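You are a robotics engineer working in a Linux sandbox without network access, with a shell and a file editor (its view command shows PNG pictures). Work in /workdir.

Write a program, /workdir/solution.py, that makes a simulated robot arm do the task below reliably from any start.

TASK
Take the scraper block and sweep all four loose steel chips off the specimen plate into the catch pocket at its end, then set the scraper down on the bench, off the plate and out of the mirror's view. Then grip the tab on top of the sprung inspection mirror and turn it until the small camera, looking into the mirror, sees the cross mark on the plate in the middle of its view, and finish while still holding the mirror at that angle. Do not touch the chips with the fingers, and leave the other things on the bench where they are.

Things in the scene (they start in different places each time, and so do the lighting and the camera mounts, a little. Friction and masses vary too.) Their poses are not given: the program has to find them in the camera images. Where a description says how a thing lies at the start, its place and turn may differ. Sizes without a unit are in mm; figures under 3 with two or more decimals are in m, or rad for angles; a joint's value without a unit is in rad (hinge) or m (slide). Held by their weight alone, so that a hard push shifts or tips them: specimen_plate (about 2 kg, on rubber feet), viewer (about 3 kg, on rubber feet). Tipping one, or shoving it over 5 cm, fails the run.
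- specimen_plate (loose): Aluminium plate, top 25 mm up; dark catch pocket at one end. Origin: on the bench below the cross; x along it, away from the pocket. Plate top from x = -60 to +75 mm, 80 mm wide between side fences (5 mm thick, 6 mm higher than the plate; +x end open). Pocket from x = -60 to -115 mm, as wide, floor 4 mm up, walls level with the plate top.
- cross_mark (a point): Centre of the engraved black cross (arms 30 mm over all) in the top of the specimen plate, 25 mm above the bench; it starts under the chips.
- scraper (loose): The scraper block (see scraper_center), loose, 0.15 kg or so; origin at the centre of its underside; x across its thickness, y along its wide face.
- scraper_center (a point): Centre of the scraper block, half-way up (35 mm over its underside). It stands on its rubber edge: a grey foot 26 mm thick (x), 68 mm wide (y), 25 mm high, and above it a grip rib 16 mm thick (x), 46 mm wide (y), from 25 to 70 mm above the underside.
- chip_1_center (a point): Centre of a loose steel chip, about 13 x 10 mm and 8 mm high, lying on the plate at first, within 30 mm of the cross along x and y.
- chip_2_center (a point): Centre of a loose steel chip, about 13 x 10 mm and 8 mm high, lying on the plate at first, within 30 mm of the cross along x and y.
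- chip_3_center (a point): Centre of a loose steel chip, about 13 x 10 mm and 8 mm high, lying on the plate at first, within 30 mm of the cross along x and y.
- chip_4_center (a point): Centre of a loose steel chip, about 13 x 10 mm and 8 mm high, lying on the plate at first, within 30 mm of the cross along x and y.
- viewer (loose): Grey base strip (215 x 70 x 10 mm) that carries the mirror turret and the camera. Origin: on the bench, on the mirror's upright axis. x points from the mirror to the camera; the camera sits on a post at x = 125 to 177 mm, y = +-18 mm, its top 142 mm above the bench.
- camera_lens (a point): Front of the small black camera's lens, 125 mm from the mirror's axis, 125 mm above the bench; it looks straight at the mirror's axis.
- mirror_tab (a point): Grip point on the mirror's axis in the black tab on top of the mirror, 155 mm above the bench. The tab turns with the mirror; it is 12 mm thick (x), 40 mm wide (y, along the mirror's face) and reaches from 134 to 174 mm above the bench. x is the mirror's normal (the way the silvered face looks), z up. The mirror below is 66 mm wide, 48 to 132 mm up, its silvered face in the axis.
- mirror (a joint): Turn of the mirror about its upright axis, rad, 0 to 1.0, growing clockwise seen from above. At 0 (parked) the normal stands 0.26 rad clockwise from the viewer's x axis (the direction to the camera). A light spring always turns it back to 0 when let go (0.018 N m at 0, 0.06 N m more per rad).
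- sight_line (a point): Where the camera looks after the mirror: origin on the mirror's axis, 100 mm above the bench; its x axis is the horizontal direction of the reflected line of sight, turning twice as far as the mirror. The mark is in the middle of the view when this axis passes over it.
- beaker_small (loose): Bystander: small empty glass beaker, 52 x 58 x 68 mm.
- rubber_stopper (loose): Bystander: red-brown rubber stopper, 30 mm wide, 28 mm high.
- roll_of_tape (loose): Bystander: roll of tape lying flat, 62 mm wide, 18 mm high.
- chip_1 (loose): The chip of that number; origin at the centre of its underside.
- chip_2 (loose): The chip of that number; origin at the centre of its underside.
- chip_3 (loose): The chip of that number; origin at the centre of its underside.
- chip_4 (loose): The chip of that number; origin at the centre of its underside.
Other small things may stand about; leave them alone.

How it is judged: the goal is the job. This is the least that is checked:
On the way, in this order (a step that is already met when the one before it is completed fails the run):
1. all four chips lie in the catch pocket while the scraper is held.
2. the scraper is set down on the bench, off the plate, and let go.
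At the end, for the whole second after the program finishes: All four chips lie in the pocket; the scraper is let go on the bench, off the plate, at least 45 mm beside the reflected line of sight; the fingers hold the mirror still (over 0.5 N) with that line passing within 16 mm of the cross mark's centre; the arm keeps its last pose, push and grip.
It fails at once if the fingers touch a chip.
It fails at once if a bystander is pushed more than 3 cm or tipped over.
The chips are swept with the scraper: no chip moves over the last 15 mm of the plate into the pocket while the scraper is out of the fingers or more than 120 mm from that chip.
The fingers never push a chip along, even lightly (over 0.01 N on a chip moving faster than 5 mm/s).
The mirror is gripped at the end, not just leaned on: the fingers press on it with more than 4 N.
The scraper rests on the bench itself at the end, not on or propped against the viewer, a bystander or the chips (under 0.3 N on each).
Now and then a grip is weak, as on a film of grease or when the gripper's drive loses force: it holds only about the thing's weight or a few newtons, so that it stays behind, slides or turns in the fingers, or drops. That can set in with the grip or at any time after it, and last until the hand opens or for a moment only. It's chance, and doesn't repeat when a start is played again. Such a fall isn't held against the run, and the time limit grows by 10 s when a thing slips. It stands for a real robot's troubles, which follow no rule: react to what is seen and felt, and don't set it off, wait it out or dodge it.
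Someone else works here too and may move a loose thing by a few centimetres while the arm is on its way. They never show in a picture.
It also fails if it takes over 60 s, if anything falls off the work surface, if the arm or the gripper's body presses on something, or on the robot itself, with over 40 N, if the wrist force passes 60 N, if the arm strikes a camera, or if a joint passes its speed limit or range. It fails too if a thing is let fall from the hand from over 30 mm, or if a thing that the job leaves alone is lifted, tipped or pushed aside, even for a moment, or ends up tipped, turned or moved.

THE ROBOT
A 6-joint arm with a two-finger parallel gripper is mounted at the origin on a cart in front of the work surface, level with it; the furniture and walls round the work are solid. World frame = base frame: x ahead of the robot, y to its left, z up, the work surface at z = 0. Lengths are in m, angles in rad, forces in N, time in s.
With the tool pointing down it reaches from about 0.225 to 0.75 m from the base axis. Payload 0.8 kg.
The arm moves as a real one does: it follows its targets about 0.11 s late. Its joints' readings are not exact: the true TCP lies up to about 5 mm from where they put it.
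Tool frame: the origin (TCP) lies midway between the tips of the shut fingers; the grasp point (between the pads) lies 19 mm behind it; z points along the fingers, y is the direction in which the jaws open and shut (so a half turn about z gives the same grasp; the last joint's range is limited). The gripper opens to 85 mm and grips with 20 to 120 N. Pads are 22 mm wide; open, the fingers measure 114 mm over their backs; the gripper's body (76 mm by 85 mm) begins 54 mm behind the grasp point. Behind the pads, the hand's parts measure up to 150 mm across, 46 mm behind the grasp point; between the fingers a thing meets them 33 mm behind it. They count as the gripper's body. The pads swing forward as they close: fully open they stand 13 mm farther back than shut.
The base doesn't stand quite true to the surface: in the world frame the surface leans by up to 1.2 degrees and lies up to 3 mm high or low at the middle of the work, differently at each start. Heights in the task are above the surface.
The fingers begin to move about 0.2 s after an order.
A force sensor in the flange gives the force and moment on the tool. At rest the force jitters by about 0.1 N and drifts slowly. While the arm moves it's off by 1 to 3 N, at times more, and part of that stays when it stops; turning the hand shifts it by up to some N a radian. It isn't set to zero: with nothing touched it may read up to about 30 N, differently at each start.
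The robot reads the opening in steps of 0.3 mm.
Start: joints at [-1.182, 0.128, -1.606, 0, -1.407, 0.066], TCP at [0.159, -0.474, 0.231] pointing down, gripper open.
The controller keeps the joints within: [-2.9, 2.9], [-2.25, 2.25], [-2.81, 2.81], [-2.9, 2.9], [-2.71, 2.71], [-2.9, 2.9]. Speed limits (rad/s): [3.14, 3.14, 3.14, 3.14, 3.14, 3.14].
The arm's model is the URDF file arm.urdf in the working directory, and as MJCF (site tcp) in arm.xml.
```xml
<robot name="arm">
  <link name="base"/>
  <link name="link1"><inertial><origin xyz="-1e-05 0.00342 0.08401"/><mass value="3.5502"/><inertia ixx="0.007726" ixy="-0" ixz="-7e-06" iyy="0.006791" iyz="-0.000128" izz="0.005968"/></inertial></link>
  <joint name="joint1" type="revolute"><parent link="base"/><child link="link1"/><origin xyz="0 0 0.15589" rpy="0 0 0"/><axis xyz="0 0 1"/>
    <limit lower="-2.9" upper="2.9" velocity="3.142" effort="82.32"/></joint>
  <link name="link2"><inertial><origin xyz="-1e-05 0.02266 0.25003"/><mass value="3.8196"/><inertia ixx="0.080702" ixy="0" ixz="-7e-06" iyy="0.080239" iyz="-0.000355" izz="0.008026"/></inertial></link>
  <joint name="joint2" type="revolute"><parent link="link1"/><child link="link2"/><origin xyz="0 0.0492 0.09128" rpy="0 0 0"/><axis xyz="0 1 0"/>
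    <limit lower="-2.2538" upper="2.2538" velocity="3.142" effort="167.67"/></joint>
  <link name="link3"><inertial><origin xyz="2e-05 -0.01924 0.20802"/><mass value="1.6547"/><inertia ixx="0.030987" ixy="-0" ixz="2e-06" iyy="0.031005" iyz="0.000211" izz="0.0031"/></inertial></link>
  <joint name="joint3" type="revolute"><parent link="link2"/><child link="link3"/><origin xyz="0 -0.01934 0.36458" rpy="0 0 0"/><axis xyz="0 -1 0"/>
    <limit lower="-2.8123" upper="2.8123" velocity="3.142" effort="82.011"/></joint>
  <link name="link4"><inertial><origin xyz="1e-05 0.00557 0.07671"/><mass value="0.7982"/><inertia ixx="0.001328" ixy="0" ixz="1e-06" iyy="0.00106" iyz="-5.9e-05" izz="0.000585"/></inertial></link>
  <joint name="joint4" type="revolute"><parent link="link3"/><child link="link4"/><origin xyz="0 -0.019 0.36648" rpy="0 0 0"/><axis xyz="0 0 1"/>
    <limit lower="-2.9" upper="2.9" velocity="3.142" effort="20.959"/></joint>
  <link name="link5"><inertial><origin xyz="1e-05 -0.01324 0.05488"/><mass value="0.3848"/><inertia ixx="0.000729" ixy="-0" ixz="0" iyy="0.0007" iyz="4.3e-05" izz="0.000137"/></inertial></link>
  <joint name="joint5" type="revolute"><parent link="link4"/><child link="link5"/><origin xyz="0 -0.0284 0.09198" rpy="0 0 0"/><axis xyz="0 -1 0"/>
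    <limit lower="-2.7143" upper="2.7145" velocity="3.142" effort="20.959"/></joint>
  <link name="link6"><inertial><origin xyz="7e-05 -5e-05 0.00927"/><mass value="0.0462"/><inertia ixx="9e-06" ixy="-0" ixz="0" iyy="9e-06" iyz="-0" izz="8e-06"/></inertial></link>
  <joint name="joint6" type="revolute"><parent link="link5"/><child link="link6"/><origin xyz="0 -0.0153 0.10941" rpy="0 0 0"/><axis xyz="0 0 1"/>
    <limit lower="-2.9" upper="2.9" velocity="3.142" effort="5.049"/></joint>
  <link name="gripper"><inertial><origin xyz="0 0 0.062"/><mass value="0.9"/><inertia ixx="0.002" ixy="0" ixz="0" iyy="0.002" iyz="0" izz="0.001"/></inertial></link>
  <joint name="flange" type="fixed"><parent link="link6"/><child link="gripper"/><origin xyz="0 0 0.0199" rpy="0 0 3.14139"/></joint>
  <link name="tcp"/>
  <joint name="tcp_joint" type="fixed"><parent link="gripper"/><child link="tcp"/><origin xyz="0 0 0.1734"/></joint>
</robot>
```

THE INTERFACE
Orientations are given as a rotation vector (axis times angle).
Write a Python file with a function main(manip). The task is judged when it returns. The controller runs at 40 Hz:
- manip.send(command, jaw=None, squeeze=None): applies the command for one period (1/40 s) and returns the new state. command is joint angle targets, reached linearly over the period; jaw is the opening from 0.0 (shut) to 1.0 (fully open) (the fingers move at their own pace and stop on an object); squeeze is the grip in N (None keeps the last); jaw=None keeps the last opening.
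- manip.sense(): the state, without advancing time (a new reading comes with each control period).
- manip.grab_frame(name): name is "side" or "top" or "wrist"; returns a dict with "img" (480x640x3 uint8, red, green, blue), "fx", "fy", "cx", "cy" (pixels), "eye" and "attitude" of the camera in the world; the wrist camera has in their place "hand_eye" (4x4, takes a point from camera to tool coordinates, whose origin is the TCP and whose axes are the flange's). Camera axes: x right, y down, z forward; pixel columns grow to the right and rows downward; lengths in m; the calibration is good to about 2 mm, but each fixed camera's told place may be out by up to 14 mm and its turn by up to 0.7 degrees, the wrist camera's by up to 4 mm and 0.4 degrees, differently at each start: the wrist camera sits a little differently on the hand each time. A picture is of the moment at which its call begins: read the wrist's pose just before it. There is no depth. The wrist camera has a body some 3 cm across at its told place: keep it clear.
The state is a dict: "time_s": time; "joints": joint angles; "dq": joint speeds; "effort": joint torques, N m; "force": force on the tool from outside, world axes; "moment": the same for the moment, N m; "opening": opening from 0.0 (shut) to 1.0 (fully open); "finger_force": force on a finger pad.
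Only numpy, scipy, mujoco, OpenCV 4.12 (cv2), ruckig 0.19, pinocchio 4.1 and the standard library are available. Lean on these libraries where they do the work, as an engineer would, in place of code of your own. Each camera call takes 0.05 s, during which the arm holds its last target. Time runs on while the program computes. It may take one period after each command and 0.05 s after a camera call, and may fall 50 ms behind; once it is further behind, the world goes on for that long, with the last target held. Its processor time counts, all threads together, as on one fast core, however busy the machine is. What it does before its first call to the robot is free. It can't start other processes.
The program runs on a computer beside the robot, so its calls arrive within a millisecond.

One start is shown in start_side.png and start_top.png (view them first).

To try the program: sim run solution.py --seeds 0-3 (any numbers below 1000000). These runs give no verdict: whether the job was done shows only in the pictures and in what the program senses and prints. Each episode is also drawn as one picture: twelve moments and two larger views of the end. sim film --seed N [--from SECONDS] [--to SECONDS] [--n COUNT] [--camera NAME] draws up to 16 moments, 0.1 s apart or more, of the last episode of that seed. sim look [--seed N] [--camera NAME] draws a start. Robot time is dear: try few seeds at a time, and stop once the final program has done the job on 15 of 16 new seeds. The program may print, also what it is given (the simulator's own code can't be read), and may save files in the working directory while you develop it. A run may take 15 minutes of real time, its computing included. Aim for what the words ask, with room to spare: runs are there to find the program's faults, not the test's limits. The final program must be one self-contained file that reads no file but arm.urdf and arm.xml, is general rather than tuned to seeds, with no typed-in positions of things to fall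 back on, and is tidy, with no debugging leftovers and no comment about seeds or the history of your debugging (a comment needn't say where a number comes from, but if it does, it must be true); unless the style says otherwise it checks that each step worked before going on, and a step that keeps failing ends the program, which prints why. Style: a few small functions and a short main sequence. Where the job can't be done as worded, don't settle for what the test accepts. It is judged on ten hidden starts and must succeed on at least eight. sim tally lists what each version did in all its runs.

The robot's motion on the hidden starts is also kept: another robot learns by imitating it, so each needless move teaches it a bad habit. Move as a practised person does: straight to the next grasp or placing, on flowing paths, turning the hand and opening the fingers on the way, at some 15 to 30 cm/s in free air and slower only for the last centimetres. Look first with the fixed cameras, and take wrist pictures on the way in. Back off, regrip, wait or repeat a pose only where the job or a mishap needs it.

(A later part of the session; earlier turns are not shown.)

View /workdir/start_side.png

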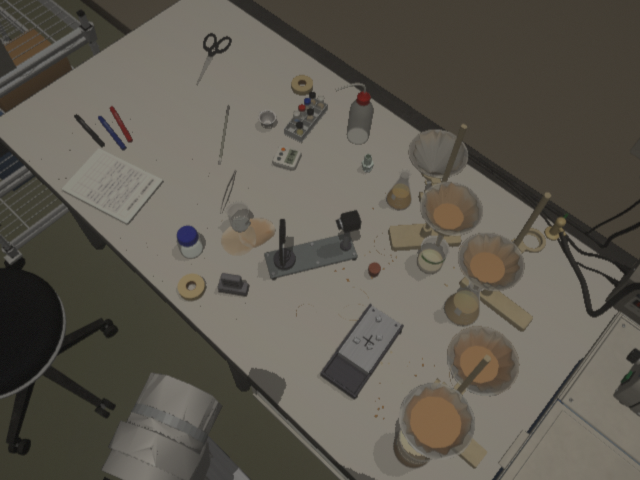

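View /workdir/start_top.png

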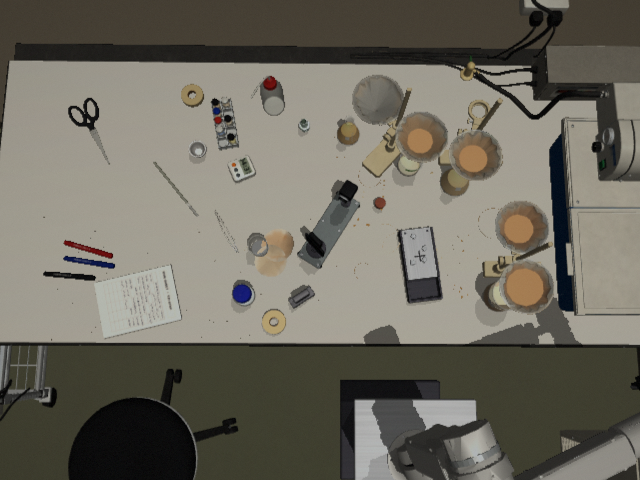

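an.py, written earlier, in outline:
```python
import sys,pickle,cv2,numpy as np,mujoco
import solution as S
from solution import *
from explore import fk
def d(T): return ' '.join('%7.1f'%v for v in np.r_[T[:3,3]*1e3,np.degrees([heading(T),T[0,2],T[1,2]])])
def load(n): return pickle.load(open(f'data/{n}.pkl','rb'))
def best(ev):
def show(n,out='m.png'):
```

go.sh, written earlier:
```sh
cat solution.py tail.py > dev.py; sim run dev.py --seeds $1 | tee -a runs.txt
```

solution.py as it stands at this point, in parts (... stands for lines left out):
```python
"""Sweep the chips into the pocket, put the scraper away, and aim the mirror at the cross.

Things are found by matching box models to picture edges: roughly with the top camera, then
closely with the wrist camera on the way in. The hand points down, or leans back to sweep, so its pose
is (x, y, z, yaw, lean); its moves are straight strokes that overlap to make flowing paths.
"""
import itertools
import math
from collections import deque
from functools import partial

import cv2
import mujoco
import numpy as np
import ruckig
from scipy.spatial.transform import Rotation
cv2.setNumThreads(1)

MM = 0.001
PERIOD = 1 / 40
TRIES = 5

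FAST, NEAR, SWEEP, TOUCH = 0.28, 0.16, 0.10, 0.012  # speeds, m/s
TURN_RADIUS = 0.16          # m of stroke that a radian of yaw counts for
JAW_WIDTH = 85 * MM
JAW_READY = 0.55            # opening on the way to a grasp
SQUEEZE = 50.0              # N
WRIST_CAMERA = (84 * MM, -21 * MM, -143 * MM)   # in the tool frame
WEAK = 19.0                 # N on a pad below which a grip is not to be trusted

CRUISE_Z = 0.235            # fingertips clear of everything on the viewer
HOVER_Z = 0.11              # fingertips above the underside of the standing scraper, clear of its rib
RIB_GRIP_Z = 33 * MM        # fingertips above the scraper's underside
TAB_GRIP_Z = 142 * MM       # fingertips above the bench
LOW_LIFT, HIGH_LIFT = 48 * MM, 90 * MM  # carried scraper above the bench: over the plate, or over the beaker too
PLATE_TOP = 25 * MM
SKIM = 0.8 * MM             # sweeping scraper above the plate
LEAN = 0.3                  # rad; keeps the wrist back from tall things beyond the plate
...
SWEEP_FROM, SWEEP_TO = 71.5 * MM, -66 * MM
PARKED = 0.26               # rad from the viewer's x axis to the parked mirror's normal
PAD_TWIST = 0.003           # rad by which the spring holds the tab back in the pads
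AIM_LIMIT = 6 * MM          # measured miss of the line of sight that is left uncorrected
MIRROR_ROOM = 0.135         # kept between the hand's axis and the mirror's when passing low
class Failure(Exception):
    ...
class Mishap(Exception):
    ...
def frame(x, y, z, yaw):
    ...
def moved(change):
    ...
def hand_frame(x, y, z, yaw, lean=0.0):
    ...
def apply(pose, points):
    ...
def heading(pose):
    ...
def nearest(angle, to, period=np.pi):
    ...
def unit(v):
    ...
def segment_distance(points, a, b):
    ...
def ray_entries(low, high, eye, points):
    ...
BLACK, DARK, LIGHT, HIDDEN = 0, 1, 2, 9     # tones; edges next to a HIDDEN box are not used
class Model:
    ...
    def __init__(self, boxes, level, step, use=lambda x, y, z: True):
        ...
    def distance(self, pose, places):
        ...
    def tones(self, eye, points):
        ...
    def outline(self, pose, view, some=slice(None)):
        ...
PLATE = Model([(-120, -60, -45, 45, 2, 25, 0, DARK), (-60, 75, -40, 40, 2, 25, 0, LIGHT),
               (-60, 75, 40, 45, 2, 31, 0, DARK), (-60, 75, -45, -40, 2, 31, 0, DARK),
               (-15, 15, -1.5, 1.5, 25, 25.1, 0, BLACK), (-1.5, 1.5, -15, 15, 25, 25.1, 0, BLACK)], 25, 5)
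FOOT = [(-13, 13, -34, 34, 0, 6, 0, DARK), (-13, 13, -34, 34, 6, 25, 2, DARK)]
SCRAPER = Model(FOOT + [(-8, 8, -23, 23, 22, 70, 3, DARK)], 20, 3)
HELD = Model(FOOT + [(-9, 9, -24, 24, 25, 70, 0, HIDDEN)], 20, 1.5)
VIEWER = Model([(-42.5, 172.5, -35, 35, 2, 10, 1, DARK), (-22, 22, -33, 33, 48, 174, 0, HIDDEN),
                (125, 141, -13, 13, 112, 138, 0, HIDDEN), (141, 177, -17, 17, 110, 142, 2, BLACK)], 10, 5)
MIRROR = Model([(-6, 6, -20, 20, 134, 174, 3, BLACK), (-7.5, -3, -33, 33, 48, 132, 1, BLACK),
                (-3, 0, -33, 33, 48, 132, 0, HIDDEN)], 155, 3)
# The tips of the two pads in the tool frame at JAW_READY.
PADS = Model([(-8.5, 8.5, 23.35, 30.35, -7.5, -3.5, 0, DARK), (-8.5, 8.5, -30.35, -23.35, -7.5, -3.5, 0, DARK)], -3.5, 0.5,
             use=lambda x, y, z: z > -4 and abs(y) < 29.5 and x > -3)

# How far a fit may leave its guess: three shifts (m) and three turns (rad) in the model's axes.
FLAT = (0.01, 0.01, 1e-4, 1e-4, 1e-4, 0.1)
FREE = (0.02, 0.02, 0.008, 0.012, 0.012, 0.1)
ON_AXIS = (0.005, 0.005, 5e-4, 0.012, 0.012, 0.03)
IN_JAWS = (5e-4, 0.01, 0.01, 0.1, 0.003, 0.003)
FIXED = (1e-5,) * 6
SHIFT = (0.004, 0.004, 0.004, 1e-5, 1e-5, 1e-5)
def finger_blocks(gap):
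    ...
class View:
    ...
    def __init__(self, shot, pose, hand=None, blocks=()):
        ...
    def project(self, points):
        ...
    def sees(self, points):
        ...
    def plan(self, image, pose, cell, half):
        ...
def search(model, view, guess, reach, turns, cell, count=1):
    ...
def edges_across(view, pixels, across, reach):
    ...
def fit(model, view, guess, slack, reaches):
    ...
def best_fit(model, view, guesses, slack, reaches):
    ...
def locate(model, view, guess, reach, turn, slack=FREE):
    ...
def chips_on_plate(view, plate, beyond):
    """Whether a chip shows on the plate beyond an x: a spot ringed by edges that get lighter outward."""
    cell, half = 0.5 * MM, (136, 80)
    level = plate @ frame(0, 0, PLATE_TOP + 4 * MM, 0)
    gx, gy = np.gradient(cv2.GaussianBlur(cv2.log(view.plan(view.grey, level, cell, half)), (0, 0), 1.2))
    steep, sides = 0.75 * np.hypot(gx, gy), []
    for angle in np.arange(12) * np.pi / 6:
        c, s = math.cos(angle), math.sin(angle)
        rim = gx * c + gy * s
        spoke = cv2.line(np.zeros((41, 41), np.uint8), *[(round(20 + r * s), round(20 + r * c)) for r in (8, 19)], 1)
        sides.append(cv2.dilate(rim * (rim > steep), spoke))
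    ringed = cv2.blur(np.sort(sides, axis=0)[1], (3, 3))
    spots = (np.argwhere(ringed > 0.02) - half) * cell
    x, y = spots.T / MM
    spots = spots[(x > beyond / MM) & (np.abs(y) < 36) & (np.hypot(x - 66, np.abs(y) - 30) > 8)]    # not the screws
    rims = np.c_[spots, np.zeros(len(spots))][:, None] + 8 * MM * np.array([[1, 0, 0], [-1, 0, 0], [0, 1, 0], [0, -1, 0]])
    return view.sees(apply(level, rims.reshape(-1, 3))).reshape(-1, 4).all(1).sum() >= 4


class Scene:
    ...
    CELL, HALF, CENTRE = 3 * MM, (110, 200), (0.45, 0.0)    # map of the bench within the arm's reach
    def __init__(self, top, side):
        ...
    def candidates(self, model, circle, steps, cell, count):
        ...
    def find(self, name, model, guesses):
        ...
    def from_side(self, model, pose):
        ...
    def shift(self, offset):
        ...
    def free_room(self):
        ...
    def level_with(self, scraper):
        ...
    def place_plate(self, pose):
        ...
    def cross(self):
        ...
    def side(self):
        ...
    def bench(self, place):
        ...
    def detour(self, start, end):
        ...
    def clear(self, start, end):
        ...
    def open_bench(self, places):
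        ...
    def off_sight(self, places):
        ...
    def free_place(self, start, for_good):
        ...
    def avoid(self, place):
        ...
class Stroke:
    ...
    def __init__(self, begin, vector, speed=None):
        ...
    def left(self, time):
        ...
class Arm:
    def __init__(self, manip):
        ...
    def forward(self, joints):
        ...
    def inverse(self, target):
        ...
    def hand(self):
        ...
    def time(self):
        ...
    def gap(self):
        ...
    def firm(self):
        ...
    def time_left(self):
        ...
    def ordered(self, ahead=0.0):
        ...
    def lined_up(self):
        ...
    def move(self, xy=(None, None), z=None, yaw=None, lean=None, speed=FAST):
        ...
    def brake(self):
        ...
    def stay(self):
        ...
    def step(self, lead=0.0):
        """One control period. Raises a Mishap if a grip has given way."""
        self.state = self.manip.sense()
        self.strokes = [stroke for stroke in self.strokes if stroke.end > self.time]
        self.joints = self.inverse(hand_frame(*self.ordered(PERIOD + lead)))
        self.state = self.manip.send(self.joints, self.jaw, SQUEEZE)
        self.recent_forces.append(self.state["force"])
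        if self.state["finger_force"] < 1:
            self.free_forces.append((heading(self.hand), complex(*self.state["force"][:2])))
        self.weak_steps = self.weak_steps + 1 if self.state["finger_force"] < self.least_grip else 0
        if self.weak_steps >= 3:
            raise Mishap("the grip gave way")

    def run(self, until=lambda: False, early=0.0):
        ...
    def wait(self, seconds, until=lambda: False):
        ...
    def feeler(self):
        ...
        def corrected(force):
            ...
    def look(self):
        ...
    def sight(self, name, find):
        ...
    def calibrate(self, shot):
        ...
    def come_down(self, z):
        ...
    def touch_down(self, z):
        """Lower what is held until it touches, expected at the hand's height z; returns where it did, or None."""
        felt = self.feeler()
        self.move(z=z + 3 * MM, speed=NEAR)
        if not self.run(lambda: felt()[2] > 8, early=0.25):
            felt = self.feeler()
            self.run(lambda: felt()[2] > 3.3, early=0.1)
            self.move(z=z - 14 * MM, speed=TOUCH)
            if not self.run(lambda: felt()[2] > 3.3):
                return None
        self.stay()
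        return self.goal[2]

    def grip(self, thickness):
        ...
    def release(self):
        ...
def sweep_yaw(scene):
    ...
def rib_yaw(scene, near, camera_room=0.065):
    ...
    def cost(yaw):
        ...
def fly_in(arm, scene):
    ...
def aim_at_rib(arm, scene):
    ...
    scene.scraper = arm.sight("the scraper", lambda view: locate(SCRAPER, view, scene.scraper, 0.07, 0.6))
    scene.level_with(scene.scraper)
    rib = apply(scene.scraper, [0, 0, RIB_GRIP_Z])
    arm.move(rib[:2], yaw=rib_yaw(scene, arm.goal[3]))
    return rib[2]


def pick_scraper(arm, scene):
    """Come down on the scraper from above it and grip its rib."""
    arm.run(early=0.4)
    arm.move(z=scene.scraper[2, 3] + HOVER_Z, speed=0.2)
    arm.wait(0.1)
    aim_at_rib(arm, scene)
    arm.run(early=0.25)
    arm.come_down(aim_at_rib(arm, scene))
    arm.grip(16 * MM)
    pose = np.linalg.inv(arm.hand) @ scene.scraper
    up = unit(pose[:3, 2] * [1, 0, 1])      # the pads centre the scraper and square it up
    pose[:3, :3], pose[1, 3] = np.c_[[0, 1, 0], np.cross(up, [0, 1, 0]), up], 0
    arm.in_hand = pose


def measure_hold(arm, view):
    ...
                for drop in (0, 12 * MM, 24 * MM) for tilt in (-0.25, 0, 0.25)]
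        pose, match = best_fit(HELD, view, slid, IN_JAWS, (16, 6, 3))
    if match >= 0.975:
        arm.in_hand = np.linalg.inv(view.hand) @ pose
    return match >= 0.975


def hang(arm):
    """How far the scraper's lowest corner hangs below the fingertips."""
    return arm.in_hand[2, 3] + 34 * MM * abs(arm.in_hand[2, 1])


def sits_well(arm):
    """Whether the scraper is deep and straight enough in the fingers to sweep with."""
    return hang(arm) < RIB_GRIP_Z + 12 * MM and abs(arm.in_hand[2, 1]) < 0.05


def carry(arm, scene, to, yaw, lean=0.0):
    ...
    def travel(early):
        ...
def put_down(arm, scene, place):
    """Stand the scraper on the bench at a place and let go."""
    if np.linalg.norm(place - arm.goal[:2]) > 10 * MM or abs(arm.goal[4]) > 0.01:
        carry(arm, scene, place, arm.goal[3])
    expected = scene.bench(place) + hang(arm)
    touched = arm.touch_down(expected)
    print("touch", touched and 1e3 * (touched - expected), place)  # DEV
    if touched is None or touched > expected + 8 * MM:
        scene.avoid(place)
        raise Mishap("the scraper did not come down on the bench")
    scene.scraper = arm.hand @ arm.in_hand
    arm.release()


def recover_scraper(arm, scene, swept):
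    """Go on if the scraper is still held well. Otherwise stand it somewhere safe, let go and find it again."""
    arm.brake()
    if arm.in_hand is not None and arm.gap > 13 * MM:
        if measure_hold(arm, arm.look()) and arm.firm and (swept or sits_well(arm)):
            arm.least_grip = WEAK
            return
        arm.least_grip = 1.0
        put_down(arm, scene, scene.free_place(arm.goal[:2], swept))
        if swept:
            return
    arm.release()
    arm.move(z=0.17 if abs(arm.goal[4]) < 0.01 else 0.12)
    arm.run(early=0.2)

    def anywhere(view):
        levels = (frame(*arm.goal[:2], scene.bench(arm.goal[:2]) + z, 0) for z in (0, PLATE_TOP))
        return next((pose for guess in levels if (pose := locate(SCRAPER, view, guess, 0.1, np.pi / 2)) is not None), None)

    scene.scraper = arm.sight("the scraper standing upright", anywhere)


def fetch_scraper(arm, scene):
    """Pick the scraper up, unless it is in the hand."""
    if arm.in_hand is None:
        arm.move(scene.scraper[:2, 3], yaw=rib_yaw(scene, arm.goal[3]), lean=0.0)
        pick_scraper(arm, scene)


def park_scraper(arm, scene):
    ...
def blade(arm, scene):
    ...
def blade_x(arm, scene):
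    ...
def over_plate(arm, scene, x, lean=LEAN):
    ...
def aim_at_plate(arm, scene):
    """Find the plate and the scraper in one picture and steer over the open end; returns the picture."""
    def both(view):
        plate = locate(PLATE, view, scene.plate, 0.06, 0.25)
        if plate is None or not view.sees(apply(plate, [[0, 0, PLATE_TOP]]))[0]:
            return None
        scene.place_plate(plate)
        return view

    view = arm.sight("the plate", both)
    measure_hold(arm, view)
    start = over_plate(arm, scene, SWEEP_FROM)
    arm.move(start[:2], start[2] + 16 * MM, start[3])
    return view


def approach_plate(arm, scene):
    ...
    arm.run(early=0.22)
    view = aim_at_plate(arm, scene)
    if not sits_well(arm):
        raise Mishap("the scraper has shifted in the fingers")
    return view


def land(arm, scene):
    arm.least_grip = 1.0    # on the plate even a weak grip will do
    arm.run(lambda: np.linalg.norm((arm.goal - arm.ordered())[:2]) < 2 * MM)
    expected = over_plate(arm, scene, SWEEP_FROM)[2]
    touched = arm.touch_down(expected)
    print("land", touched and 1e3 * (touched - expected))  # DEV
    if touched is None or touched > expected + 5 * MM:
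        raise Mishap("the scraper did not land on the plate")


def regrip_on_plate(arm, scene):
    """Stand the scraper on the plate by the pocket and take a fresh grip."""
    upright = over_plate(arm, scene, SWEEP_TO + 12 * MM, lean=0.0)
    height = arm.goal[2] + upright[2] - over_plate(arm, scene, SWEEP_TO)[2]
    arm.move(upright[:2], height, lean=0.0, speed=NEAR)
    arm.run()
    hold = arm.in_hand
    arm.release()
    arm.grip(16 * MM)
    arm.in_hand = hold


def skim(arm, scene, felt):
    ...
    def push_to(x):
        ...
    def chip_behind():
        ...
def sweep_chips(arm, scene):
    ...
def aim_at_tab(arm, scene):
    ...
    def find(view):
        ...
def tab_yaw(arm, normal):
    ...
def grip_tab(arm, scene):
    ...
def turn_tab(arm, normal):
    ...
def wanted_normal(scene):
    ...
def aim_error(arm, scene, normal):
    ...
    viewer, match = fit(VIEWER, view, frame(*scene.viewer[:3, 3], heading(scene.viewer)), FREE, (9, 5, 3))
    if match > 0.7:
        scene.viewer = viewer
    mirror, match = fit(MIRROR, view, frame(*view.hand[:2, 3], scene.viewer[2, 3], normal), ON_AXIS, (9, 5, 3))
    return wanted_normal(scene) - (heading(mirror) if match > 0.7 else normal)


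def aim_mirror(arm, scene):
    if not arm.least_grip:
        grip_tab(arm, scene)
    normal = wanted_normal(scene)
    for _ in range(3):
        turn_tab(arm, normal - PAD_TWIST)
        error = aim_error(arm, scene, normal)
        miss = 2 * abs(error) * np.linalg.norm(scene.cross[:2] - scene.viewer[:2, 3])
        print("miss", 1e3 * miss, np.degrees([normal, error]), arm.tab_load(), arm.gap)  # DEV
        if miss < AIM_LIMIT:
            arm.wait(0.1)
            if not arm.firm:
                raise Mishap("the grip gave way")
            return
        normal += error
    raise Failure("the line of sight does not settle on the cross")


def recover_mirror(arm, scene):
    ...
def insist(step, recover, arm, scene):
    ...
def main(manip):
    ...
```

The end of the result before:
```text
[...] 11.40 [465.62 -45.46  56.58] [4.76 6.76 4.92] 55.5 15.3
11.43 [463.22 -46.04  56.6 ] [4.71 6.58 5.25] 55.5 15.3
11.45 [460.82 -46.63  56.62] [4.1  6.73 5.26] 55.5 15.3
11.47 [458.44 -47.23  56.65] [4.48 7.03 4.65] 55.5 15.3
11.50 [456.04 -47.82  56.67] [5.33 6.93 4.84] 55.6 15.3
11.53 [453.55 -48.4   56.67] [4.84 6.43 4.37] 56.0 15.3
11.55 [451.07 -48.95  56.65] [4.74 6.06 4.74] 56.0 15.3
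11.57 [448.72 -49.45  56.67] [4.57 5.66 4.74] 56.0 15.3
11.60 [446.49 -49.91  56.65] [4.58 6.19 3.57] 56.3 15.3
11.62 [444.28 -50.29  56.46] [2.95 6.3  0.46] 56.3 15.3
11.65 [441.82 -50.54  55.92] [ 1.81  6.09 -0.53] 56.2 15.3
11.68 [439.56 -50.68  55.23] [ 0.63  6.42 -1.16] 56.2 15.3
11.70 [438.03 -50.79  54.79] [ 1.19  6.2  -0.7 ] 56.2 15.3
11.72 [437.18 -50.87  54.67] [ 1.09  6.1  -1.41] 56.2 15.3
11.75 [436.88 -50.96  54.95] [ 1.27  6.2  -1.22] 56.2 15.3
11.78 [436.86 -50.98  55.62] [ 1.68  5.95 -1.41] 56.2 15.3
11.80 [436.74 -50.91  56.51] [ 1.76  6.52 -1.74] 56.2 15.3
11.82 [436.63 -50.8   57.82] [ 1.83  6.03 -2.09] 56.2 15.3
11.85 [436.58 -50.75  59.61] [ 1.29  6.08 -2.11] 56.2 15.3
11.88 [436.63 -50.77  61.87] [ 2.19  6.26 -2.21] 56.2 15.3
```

```bash
cd /workdir && sh go.sh 140 '("carry",1.0),("turn_tab",0.4)'; sh go.sh 108 '("skim",0.4),("put_down",0.4)'; python3 sheet.py 2
```

View /workdir/m.png

```text
seed 140: ran (26.86 s, 0.38 s of it while the program computed)
  peaks (forces smoothed over 0.04 s; joint_speed as a share of its limit): {'wrist_N': 10.07, 'joint_speed': 0.75}; upsets: ['scraper was moved 17 mm at 3.4 s']
  printed:
    FAKE weak at 6.3333
    6.4 s: the grip gave way.
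    touch -0.1273652309268583 [0.54331971 0.14311333]
    land -3.406396177055189
    touch -0.8358726879969143 [0.36232621 0.10409191]
    FAKE weak at 22.5083
    22.6 s: the grip gave way.
    miss 0.47542044919486454 [-5.44767620e+01 -4.30613152e-02] [0.12134824 0.4138429  0.07261061] 0.01134162763466042
    Done: the plate is clear, the scraper is put away and the mirror is held on the cross.
    REC r217075389 t=25.4
seed 140 drawn, picture: /workdir/pics/film_40_140.png
1 run
seed 108: ran (20.08 s, 0.16 s of it while the program computed)
  peaks (forces smoothed over 0.04 s; joint_speed as a share of its limit): {'wrist_N': 9.59, 'joint_speed': 0.42}; upsets: ['scraper was moved 27 mm at 3.4 s']
  printed:
    land -2.8124267975593864
    FAKE weak at 8.9833
    FAKE weak at 12.2583
    12.4 s: the grip gave way.
    touch -6.982718077578831 [0.46627898 0.24890771]
    miss 1.0846364488519875 [-48.84642241   0.12053784] [-1.83309067  0.75242175  1.16820301] 0.01134162763466042
    Done: the plate is clear, the scraper is put away and the mirror is held on the cross.
    REC r217109006 t=18.6
seed 108 drawn, picture: /workdir/pics/film_41_108.png
1 run
```

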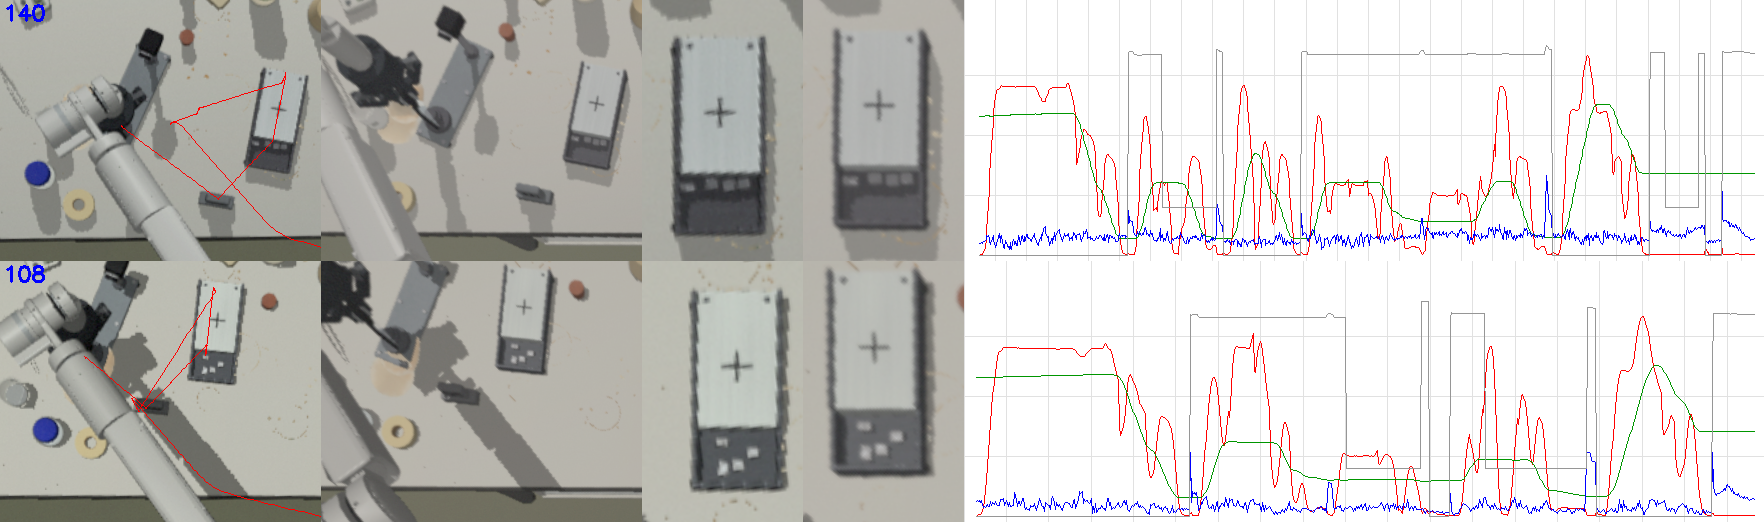

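```bash
cd /workdir && cat > js.py <<'E'
from an import *
for n in sys.argv[1:]:
    log,fr,ev=load(n);t=np.array([s['time_s'] for _,_,s in log]);dq=np.abs([s['dq'] for _,_,s in log]);k=dq.max(1).argmax()
    print(n,t[k],dq[k],[round(f['s']['time_s'],2) for f in fr])
    for i in range(k-9,k+4): print('%.3f'%t[i],(log[i][0]-log[i-1][0])*40,np.array(log[i][2]['dq']))
E
python3 js.py r217075389 r216973747
```

```text
r217075389 12.9083 [0.3  0.27 0.37 0.11 0.63 2.19] [0.0, 0.05, 3.51, 4.16, 6.11, 6.76, 9.23, 9.38, 9.76, 11.68, 12.28, 12.91, 13.16, 13.66, 15.78, 16.53, 16.98, 20.76, 21.06, 25.31, 25.41, 25.46, 25.51]
12.683 [-0.2  -0.26 -0.38 -0.08  0.56 -1.84] [-0.15 -0.24 -0.36 -0.17  0.51 -1.72]
12.708 [-0.21 -0.26 -0.38 -0.05  0.57 -1.87] [-0.17 -0.25 -0.36 -0.14  0.52 -1.74]
12.733 [-0.22 -0.27 -0.38 -0.02  0.58 -1.89] [-0.17 -0.26 -0.37 -0.12  0.54 -1.75]
12.758 [-0.24 -0.27 -0.37  0.01  0.59 -1.92] [-0.19 -0.26 -0.37 -0.09  0.55 -1.77]
12.783 [-0.25 -0.27 -0.37  0.04  0.6  -1.95] [-0.2  -0.26 -0.37 -0.07  0.56 -1.79]
12.808 [-0.27 -0.27 -0.36  0.08  0.6  -1.99] [-0.22 -0.27 -0.37 -0.04  0.57 -1.82]
12.833 [-0.29 -0.26 -0.35  0.12  0.6  -2.03] [-0.23 -0.27 -0.37 -0.    0.58 -1.85]
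12.858 [-0.3  -0.26 -0.34  0.17  0.6  -2.07] [-0.24 -0.27 -0.37  0.    0.59 -1.88]
12.883 [-0.49 -0.37 -0.49  0.34  0.9  -3.19] [-0.26 -0.27 -0.36  0.04  0.59 -1.94]
12.908 [-0.52 -0.35 -0.45  0.45  0.87 -3.27] [-0.3  -0.27 -0.37  0.11  0.63 -2.19]
12.983 [-0.72 -0.41 -0.51  0.75  1.06 -4.33] [-0.29 -0.22 -0.29  0.19  0.51 -1.57]
13.008 [-0.36 -0.17 -0.21  0.42  0.47 -2.07] [-0.28 -0.2  -0.26  0.22  0.45 -1.92]
13.033 [-0.34 -0.15 -0.17  0.43  0.42 -1.96] [-0.32 -0.2  -0.25  0.29  0.48 -2.02]
r216973747 3.875 [0.1  0.53 0.59 0.   0.06 1.59] [0.0, 0.05, 4.03, 4.67, 6.85, 7.4, 7.88, 8.38, 10.45, 11.2, 11.5, 14.75, 15.05, 17.27, 17.38, 17.43, 17.48]
3.650 [ 0.11  0.53  0.55 -0.   -0.03 -1.64] [ 0.12  0.53  0.54 -0.    0.   -1.57]
3.675 [ 0.11  0.53  0.56 -0.   -0.03 -1.64] [ 0.12  0.53  0.54  0.    0.   -1.57]
3.700 [ 0.11  0.53  0.57 -0.   -0.04 -1.64] [ 0.11  0.53  0.55 -0.    0.   -1.57]
3.725 [ 0.1   0.53  0.57  0.   -0.04 -1.65] [ 0.11  0.53  0.55 -0.   -0.01 -1.58]
3.750 [ 0.1   0.53  0.58 -0.   -0.05 -1.65] [ 0.11  0.53  0.56 -0.   -0.02 -1.58]
3.775 [ 0.1   0.53  0.58  0.   -0.06 -1.65] [ 0.11  0.53  0.56 -0.   -0.04 -1.58]
3.800 [ 0.1   0.53  0.59  0.   -0.06 -1.65] [ 0.1   0.53  0.57 -0.   -0.05 -1.58]
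3.825 [ 0.1   0.53  0.6  -0.   -0.07 -1.65] [ 0.1   0.53  0.57  0.   -0.05 -1.59]
3.850 [ 0.09  0.53  0.6  -0.   -0.07 -1.65] [ 0.1   0.53  0.58 -0.   -0.06 -1.59]
3.875 [ 0.09  0.52  0.59  0.   -0.08 -1.62] [ 0.1   0.53  0.59  0.   -0.06 -1.59]
3.900 [ 0.09  0.5   0.58  0.   -0.08 -1.57] [ 0.1   0.53  0.59  0.   -0.06 -1.58]
3.925 [ 0.08  0.48  0.55  0.   -0.07 -1.5 ] [ 0.1   0.53  0.59 -0.   -0.07 -1.56]
3.950 [ 0.07  0.45  0.51  0.   -0.05 -1.4 ] [ 0.09  0.52  0.59  0.   -0.07 -1.53]
```

```bash
cd /workdir && python3 - <<'E'
import re
s=open('solution.py').read()
def rep(a,b,n=1):
    global s
    assert s.count(a)==n,(a,s.count(a))
    s=s.replace(a,b)
s=''.join(l for l in s.splitlines(True) if '# DEV' not in l)
rep('''Things are found by matching box models to picture edges: roughly with the top camera, then
closely with the wrist camera on the way in. The hand points down, or leans back to sweep, so its pose
is (x, y, z, yaw, lean); its moves are straight strokes that overlap to make flowing paths.''',
'''Things are found by matching box models to picture edges: roughly with the fixed cameras, then
closely with the wrist camera on the way in. The hand points down, or leans back to sweep, so its
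pose is (x, y, z, yaw, lean); its moves are straight strokes that overlap to make flowing paths.''')
rep("TURN_RADIUS = 0.16          # m of stroke that a radian of yaw counts for\n",
    "TURN_RADIUS = 0.17          # m of stroke that a radian of turn counts for\nJOINT_SPEED = 2.5           # rad/s, well under the limit\n")
rep('''        self.joints = self.inverse(hand_frame(*self.ordered(PERIOD + lead)))
''','''        change = self.inverse(hand_frame(*self.ordered(PERIOD + lead))) - self.joints
        self.joints = self.joints + change / max(1.0, np.abs(change).max() / (JOINT_SPEED * PERIOD))
''')
rep("z - 14 * MM, speed=TOUCH","z - 20 * MM, speed=TOUCH")
rep('''def pick_scraper(arm, scene):
    """Come down on the scraper from above it and grip its rib."""''','''def grip_rib(arm, scene):
    arm.grip(16 * MM)
    pose = np.linalg.inv(arm.hand) @ scene.scraper
    up = unit(pose[:3, 2] * [1, 0, 1])      # the pads centre the scraper and square it up
    pose[:3, :3], pose[1, 3] = np.c_[[0, 1, 0], np.cross(up, [0, 1, 0]), up], 0
    arm.in_hand = pose


def pick_scraper(arm, scene):
    """Come down on the scraper from above it and grip its rib."""''')
rep('''    arm.come_down(aim_at_rib(arm, scene))
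    arm.grip(16 * MM)
    pose = np.linalg.inv(arm.hand) @ scene.scraper
    up = unit(pose[:3, 2] * [1, 0, 1])      # the pads centre the scraper and square it up
    pose[:3, :3], pose[1, 3] = np.c_[[0, 1, 0], np.cross(up, [0, 1, 0]), up], 0
    arm.in_hand = pose
''','''    arm.come_down(aim_at_rib(arm, scene))
    grip_rib(arm, scene)
''')
rep('''def hang(arm):
    """How far the scraper's lowest corner hangs below the fingertips."""
    return arm.in_hand[2, 3] + 34 * MM * abs(arm.in_hand[2, 1])


def sits_well(arm):''','''def hang(hold):
    """How far the scraper's lowest corner hangs below the fingertips, given its pose in the hand."""
    return hold[2, 3] + 34 * MM * abs(hold[2, 1])


def sits_well(hold):''')
rep("hang(arm) < RIB_GRIP_Z + 12 * MM and abs(arm.in_hand[2, 1]) < 0.05","hang(hold) < RIB_GRIP_Z + 12 * MM and abs(hold[2, 1]) < 0.05")
s=s.replace("hang(arm)","hang(arm.in_hand)").replace("sits_well(arm)","sits_well(arm.in_hand)")
a=s.index('def recover_scraper');b=s.index('def fetch_scraper')
s=s[:a]+'''def find_again(arm, scene):
    """Rise and look for the scraper round the hand, on the bench or on the plate."""
    def find(view):
        for level in (0, PLATE_TOP):
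            guess = frame(*arm.goal[:2], scene.bench(arm.goal[:2]) + level, 0)
            pose = locate(SCRAPER, view, guess, 0.1, np.pi / 2)
            if pose is not None:
                return pose
        return None

    arm.release()
    arm.move(z=0.17 if abs(arm.goal[4]) < 0.01 else 0.12)   # a leaning hand may have tall things over it
    arm.run(early=0.2)
    scene.scraper = arm.sight("the scraper standing upright", find)


def recover_scraper(arm, scene, swept):
    """Go on if the scraper is still held well. Otherwise stand it somewhere safe and take it anew, if need be."""
    arm.brake()
    if arm.in_hand is None or arm.gap < 13 * MM:
        find_again(arm, scene)
        return
    seen = measure_hold(arm, arm.look())
    if seen and arm.firm and (swept or sits_well(arm.in_hand)):
        arm.least_grip = WEAK
        return
    arm.least_grip = TOUCHING
    put_down(arm, scene, scene.free_place(arm.goal[:2], swept))
    if swept:
        return
    if seen and sits_well(np.linalg.inv(arm.hand) @ scene.scraper):
        grip_rib(arm, scene)
    else:
        find_again(arm, scene)


'''+s[b:]
rep("WEAK = 19.0                 # N on a pad below which a grip is not to be trusted\n",
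    "WEAK = 19.0                 # N on a pad below which a grip is not to be trusted\nTOUCHING = 1.0              # N on a pad below which nothing is held\n")
rep("arm.least_grip = 1.0    # on the plate","arm.least_grip = TOUCHING   # on the plate")
rep('self.state["finger_force"] < 1:','self.state["finger_force"] < TOUCHING:')
rep('''    hold = arm.in_hand
    arm.release()
    arm.grip(16 * MM)
    arm.in_hand = hold
''','''    scene.scraper = arm.hand @ arm.in_hand
    arm.release()
    grip_rib(arm, scene)
''')
rep('''PADS = Model([(-8.5, 8.5, 23.35, 30.35, -7.5, -3.5, 0, DARK), (-8.5, 8.5, -30.35, -23.35, -7.5, -3.5, 0, DARK)], -3.5, 0.5,
             use=''','''PADS = Model([(-8.5, 8.5, 23.35, 30.35, -7.5, -3.5, 0, DARK), (-8.5, 8.5, -30.35, -23.35, -7.5, -3.5, 0, DARK)],
             -3.5, 0.5, use=''')
rep('''    rims = np.c_[spots, np.zeros(len(spots))][:, None] + 8 * MM * np.array([[1, 0, 0], [-1, 0, 0], [0, 1, 0], [0, -1, 0]])
''','''    around = 8 * MM * np.array([[1, 0, 0], [-1, 0, 0], [0, 1, 0], [0, -1, 0]])
    rims = np.c_[spots, np.zeros(len(spots))][:, None] + around
''')
rep('''    """Find the plate and the scraper in one picture and steer over the open end; returns the picture."""
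    def both(view):''','''    """Find the plate and the scraper in one picture and steer over the open end; returns the picture."""
    def find(view):''')
rep('arm.sight("the plate", both)','arm.sight("the plate", find)')
rep('def land(arm, scene):\n','def land(arm, scene):\n    """Feel for the plate\'s top with the scraper."""\n')
rep('def aim_mirror(arm, scene):\n','def aim_mirror(arm, scene):\n    """Turn the mirror until a wrist picture confirms that the line of sight is on the cross."""\n')
open('solution.py','w').write(s)
E
awk 'length>120{print FILENAME": "FNR}' solution.py; python3 -m pyflakes solution.py 2>&1 | head; sed -n '/^# -* the scraper/,$p' solution.py
```

```text
# ---------------------------------------------------------------- the scraper

def sweep_yaw(scene):
    """Jaws along the plate, with the wrist camera on the viewer's side of it."""
    return heading(scene.plate) + scene.side * np.pi / 2


def rib_yaw(scene, near, camera_room=0.065):
    """Of the two ways to grip the rib, the one closer to a yaw, unless the mirror or the last joint forbids it."""
    place = scene.scraper[:2, 3]
    bearing = np.arctan2(place[1], place[0])

    def cost(yaw):
        camera = apply(hand_frame(*place, 0, yaw), WRIST_CAMERA)[:2]
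        crowding = max(camera_room - np.linalg.norm(camera - scene.viewer[:2, 3]), 0)
        return abs(yaw - near) + 600 * crowding + 100 * (abs(yaw - bearing) > 2.7)

    return min(nearest(heading(scene.scraper) + np.pi / 2, bearing) + np.pi * np.array([-1, 0, 1]), key=cost)


def fly_in(arm, scene):
    """Keep off the bench, in front of the tall glassware, until abreast of the plate; then make for the scraper."""
    yaw = rib_yaw(scene, sweep_yaw(scene) - 0.4, camera_room=0.085)
    arm.move([scene.edge, scene.plate[1, 3]], CRUISE_Z, (arm.goal[3] + yaw) / 2)
    arm.run(early=0.45)
    arm.move(scene.scraper[:2, 3], yaw=yaw)


def aim_at_rib(arm, scene):
    """Find the scraper and steer over its rib; returns the height at which to grip."""
    scene.scraper = arm.sight("the scraper", lambda view: locate(SCRAPER, view, scene.scraper, 0.07, 0.6))
    scene.level_with(scene.scraper)
    rib = apply(scene.scraper, [0, 0, RIB_GRIP_Z])
    arm.move(rib[:2], yaw=rib_yaw(scene, arm.goal[3]))
    return rib[2]


def grip_rib(arm, scene):
    arm.grip(16 * MM)
    pose = np.linalg.inv(arm.hand) @ scene.scraper
    up = unit(pose[:3, 2] * [1, 0, 1])      # the pads centre the scraper and square it up
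    pose[:3, :3], pose[1, 3] = np.c_[[0, 1, 0], np.cross(up, [0, 1, 0]), up], 0
    arm.in_hand = pose


def pick_scraper(arm, scene):
    """Come down on the scraper from above it and grip its rib."""
    arm.run(early=0.4)
    arm.move(z=scene.scraper[2, 3] + HOVER_Z, speed=0.2)
    arm.wait(0.1)
    aim_at_rib(arm, scene)
    arm.run(early=0.25)
    arm.come_down(aim_at_rib(arm, scene))
    grip_rib(arm, scene)


def measure_hold(arm, view):
    """Check the scraper's pose in the hand against a picture; returns whether it is confirmed or found anew."""
    view, expected = View(view.shot, view.pose, view.hand, finger_blocks(arm.gap)), view.hand @ arm.in_hand
    pose, match = fit(HELD, view, expected, IN_JAWS, (12, 6, 3))
    if match < 0.975:
        if fit(HELD, view, expected, FIXED, (3,))[1] > 0.76:
            return True
        slid = [expected @ moved([0, 0, 50 * MM - drop, tilt, 0, 0]) @ frame(0, 0, -50 * MM, 0)
                for drop in (0, 12 * MM, 24 * MM) for tilt in (-0.25, 0, 0.25)]
        pose, match = best_fit(HELD, view, slid, IN_JAWS, (16, 6, 3))
    if match >= 0.975:
        arm.in_hand = np.linalg.inv(view.hand) @ pose
    return match >= 0.975


def hang(hold):
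    """How far the scraper's lowest corner hangs below the fingertips, given its pose in the hand."""
    return hold[2, 3] + 34 * MM * abs(hold[2, 1])


def sits_well(hold):
    """Whether the scraper is deep and straight enough in the fingers to sweep with."""
    return hang(hold) < RIB_GRIP_Z + 12 * MM and abs(hold[2, 1]) < 0.05


def carry(arm, scene, to, yaw, lean=0.0):
    """Take the scraper nearly to a place, round the mirror if that is in the way, watching it for slipping."""
    def travel(early):
        while arm.time_left() > early + 0.4:
            arm.wait(0.25)
            measure_hold(arm, arm.look())
            if hang(arm.in_hand) > hung + 7 * MM:
                raise Mishap("the scraper is sliding out of the fingers")
            arm.run(early=max(early, arm.time_left() - 0.3))
        arm.run(early=early)

    start, hung = arm.goal[:2], hang(arm.in_hand)
    via = scene.detour(start, to)
    z = scene.bench(start) + hung + (LOW_LIFT if scene.clear(start, via) and scene.clear(via, to) else HIGH_LIFT)
    arm.move(z=max(z, arm.goal[2]))
    arm.run(lambda: arm.ordered()[2] > z - 30 * MM)
    if np.linalg.norm(via - to) > 0.02:
        arm.move(via, yaw=(arm.goal[3] + yaw) / 2, lean=0.0)
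        travel(0.4)
    arm.move(to, yaw=yaw, lean=lean)
    travel(0.3)


def put_down(arm, scene, place):
    """Stand the scraper on the bench at a place and let go."""
    if np.linalg.norm(place - arm.goal[:2]) > 10 * MM or abs(arm.goal[4]) > 0.01:
        carry(arm, scene, place, arm.goal[3])
    expected = scene.bench(place) + hang(arm.in_hand)
    touched = arm.touch_down(expected)
    if touched is None or touched > expected + 8 * MM:
        scene.avoid(place)
        raise Mishap("the scraper did not come down on the bench")
    scene.scraper = arm.hand @ arm.in_hand
    arm.release()


def find_again(arm, scene):
    """Rise and look for the scraper round the hand, on the bench or on the plate."""
    def find(view):
        for level in (0, PLATE_TOP):
            guess = frame(*arm.goal[:2], scene.bench(arm.goal[:2]) + level, 0)
            pose = locate(SCRAPER, view, guess, 0.1, np.pi / 2)
            if pose is not None:
                return pose
        return None

    arm.release()
    arm.move(z=0.17 if abs(arm.goal[4]) < 0.01 else 0.12)   # a leaning hand may have tall things over it
    arm.run(early=0.2)
    scene.scraper = arm.sight("the scraper standing upright", find)


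def recover_scraper(arm, scene, swept):
    """Go on if the scraper is still held well. Otherwise stand it somewhere safe and take it anew, if need be."""
    arm.brake()
    if arm.in_hand is None or arm.gap < 13 * MM:
        find_again(arm, scene)
        return
    seen = measure_hold(arm, arm.look())
    if seen and arm.firm and (swept or sits_well(arm.in_hand)):
        arm.least_grip = WEAK
        return
    arm.least_grip = TOUCHING
    put_down(arm, scene, scene.free_place(arm.goal[:2], swept))
    if swept:
        return
    if seen and sits_well(np.linalg.inv(arm.hand) @ scene.scraper):
        grip_rib(arm, scene)
    else:
        find_again(arm, scene)


def fetch_scraper(arm, scene):
    """Pick the scraper up, unless it is in the hand."""
    if arm.in_hand is None:
        arm.move(scene.scraper[:2, 3], yaw=rib_yaw(scene, arm.goal[3]), lean=0.0)
        pick_scraper(arm, scene)


def park_scraper(arm, scene):
    """Leave the scraper on the bench, off the plate and out of the mirror's view."""
    place = scene.scraper[:2, 3]
    if arm.in_hand is None and scene.off_sight(place) > 0.085 and scene.open_bench(place):
        return
    fetch_scraper(arm, scene)
    put_down(arm, scene, scene.free_place(arm.goal[:2], True))


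# ---------------------------------------------------------------- the sweep

def blade(arm, scene):
    """The middle of the scraper's front edge, in the tool frame."""
    return apply(arm.in_hand, [-scene.side * 13 * MM, 0, 0])


def blade_x(arm, scene):
    """Where that edge is along the plate."""
    return apply(np.linalg.inv(scene.plate) @ arm.hand, blade(arm, scene))[0]


def over_plate(arm, scene, x, lean=LEAN):
    """The hand's pose that sets the scraper's front edge across the plate at x."""
    turn = sweep_yaw(scene), -scene.side * lean
    return np.r_[apply(scene.plate, [x, 0, PLATE_TOP]) - apply(hand_frame(0, 0, 0, *turn), blade(arm, scene)), turn]


def aim_at_plate(arm, scene):
    """Find the plate and the scraper in one picture and steer over the open end; returns the picture."""
    def find(view):
        plate = locate(PLATE, view, scene.plate, 0.06, 0.25)
        if plate is None or not view.sees(apply(plate, [[0, 0, PLATE_TOP]]))[0]:
            return None
        scene.place_plate(plate)
        return view

    view = arm.sight("the plate", find)
    measure_hold(arm, view)
    start = over_plate(arm, scene, SWEEP_FROM)
    arm.move(start[:2], start[2] + 16 * MM, start[3])
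    return view


def approach_plate(arm, scene):
    """Bring the scraper to just above the plate's open end; returns a picture of the plate from there."""
    short = over_plate(arm, scene, SWEEP_FROM - 20 * MM)    # not past the end until the wrist camera has seen it
    carry(arm, scene, short[:2], *short[3:])
    arm.run(early=0.25)
    aim_at_plate(arm, scene)
    arm.run(early=0.22)
    view = aim_at_plate(arm, scene)
    if not sits_well(arm.in_hand):
        raise Mishap("the scraper has shifted in the fingers")
    return view


def land(arm, scene):
    """Feel for the plate's top with the scraper."""
    arm.least_grip = TOUCHING   # on the plate even a weak grip will do
    arm.run(lambda: np.linalg.norm((arm.goal - arm.ordered())[:2]) < 2 * MM)
    expected = over_plate(arm, scene, SWEEP_FROM)[2]
    touched = arm.touch_down(expected)
    if touched is None or touched > expected + 5 * MM:
        raise Mishap("the scraper did not land on the plate")


def regrip_on_plate(arm, scene):
    """Stand the scraper on the plate by the pocket and take a fresh grip."""
    upright = over_plate(arm, scene, SWEEP_TO + 12 * MM, lean=0.0)
    height = arm.goal[2] + upright[2] - over_plate(arm, scene, SWEEP_TO)[2]
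    arm.move(upright[:2], height, lean=0.0, speed=NEAR)
    arm.run()
    scene.scraper = arm.hand @ arm.in_hand
    arm.release()
    grip_rib(arm, scene)


def skim(arm, scene, felt):
    """Skim the plate up to the pocket and lift off; returns whether a chip seems to be left behind."""
    def push_to(x):
        while arm.time_left() > 0.12 and blade_x(arm, scene) > x:
            arm.step()
            if felt()[2] > 4.5:
                arm.goal[2] += 0.1 * MM
            if np.linalg.norm(felt()[:2]) > 16:
                arm.stay()
                arm.move(z=arm.goal[2] + 20 * MM, speed=NEAR)
                arm.run()
                raise Mishap("the scraper jammed")

    def chip_behind():
        behind = blade_x(arm, scene) + 26 * MM
        return chips_on_plate(arm.look(), scene.plate, behind)

    start, end = over_plate(arm, scene, SWEEP_FROM), over_plate(arm, scene, SWEEP_TO)
    arm.goal[2] += SKIM
    arm.move(end[:2], arm.goal[2] + end[2] - start[2], speed=SWEEP)
    push_to(-10 * MM)
    missed = chip_behind()
    push_to(SWEEP_TO)
    if not arm.firm:
        regrip_on_plate(arm, scene)
    arm.least_grip = WEAK
    arm.move(z=arm.goal[2] + 35 * MM)
    arm.run(early=0.3)
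    return chip_behind() or missed


def sweep_chips(arm, scene):
    """Sweep until the plate is clear."""
    fetch_scraper(arm, scene)
    for attempt in range(3):
        view = approach_plate(arm, scene)
        # A shadow can pass for a chip, so one that seemed left behind is looked for again from here.
        if attempt and not chips_on_plate(view, scene.plate, -58 * MM):
            return
        felt = arm.feeler()
        land(arm, scene)
        if not skim(arm, scene, felt):
            return
    raise Failure("a chip stays on the plate")


# ---------------------------------------------------------------- the mirror

def aim_at_tab(arm, scene):
    """Find the viewer and its parked mirror and steer over the tab; returns the height at which to grip."""
    def find(view):
        viewer = locate(VIEWER, view, scene.viewer, 0.07, 0.2)
        mirror = None if viewer is None else locate(MIRROR, view, viewer @ frame(0, 0, 0, -PARKED), 0.01, 0, ON_AXIS)
        return None if mirror is None else (viewer, mirror)

    scene.viewer, mirror = arm.sight("the mirror", find)
    arm.move(apply(mirror, [0, 0, 160 * MM])[:2], yaw=tab_yaw(arm, heading(mirror)))
    return mirror[2, 3] + TAB_GRIP_Z


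def tab_yaw(arm, normal):
    """The hand's yaw that has the jaws along a mirror's normal."""
    return nearest(normal + np.pi / 2, arm.goal[3])


def grip_tab(arm, scene):
    """Rise, pass over the mirror and grip its tab."""
    arm.move(z=CRUISE_Z + 0.015, speed=0.24)
    arm.run(lambda: arm.ordered()[2] > 0.11)
    bearing = np.arctan2(scene.viewer[1, 3], scene.viewer[0, 3])
    arm.move(scene.viewer[:2, 3], yaw=nearest(heading(scene.viewer) - PARKED + np.pi / 2, bearing), speed=0.24)
    arm.run(early=0.4)
    arm.move(z=0.195, speed=NEAR)
    arm.wait(0.12)
    aim_at_tab(arm, scene)
    arm.run(early=0.25)
    arm.come_down(aim_at_tab(arm, scene))
    arm.tab_load = arm.feeler()
    arm.grip(12 * MM)


def turn_tab(arm, normal):
    """Turn the mirror, giving way sideways so as not to lean on the viewer."""
    arm.move(yaw=tab_yaw(arm, normal), speed=NEAR)
    end = arm.time + arm.time_left() + 0.2
    while arm.time < end:
        arm.step()
        load = arm.tab_load()[:2]
        arm.goal[:2] += 0.015 * MM * unit(load) * np.clip(np.linalg.norm(load) - 1.5, 0, 10)


def wanted_normal(scene):
    """The mirror's normal halves the angle between the camera and the cross."""
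    to_cross, camera = scene.cross[:2] - scene.viewer[:2, 3], heading(scene.viewer)
    return (camera + nearest(np.arctan2(to_cross[1], to_cross[0]), camera, 2 * np.pi)) / 2


def aim_error(arm, scene, normal):
    """From a wrist picture, the turn that the mirror, held at about this normal, still lacks."""
    view = arm.look()
    viewer, match = fit(VIEWER, view, frame(*scene.viewer[:3, 3], heading(scene.viewer)), FREE, (9, 5, 3))
    if match > 0.7:
        scene.viewer = viewer
    mirror, match = fit(MIRROR, view, frame(*view.hand[:2, 3], scene.viewer[2, 3], normal), ON_AXIS, (9, 5, 3))
    return wanted_normal(scene) - (heading(mirror) if match > 0.7 else normal)


def aim_mirror(arm, scene):
    """Turn the mirror until a wrist picture confirms that the line of sight is on the cross."""
    if not arm.least_grip:
        grip_tab(arm, scene)
    normal = wanted_normal(scene)
    for _ in range(3):
        turn_tab(arm, normal - PAD_TWIST)
        error = aim_error(arm, scene, normal)
        miss = 2 * abs(error) * np.linalg.norm(scene.cross[:2] - scene.viewer[:2, 3])
        if miss < AIM_LIMIT:
            arm.wait(0.1)
            if not arm.firm:
                raise Mishap("the grip gave way")
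            return
        normal += error
    raise Failure("the line of sight does not settle on the cross")


def recover_mirror(arm, scene):
    """Go on if the tab is still held firmly. Otherwise turn it back, so that it does not snap, and grip again."""
    held = arm.least_grip > 0
    arm.brake()
    if held and arm.firm:
        arm.least_grip = WEAK
    elif held:
        turn_tab(arm, heading(scene.viewer) - PARKED)
        arm.release()
        arm.grip(12 * MM)


# ---------------------------------------------------------------- main sequence

def insist(step, recover, arm, scene):
    """Do a step, recovering from mishaps; give up when they keep coming."""
    for attempt in range(TRIES):
        try:
            if attempt:
                recover(arm, scene)
            return step(arm, scene)
        except Mishap as mishap:
            print(f"{arm.time:.1f} s: {mishap}.")
    raise Failure(f"{step.__name__} went wrong {TRIES} times")


def main(manip):
    arm = Arm(manip)
    try:
        scene = Scene(manip.grab_frame("top"), manip.grab_frame("side"))
        arm.step()
        fly_in(arm, scene)
        insist(sweep_chips, partial(recover_scraper, swept=False), arm, scene)
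        insist(park_scraper, partial(recover_scraper, swept=True), arm, scene)
        insist(aim_mirror, recover_mirror, arm, scene)
        print("Done: the plate is clear, the scraper is put away and the mirror is held on the cross.")
    except Failure as failure:
        print(f"Stopped: {failure}.")
        arm.stay()
```

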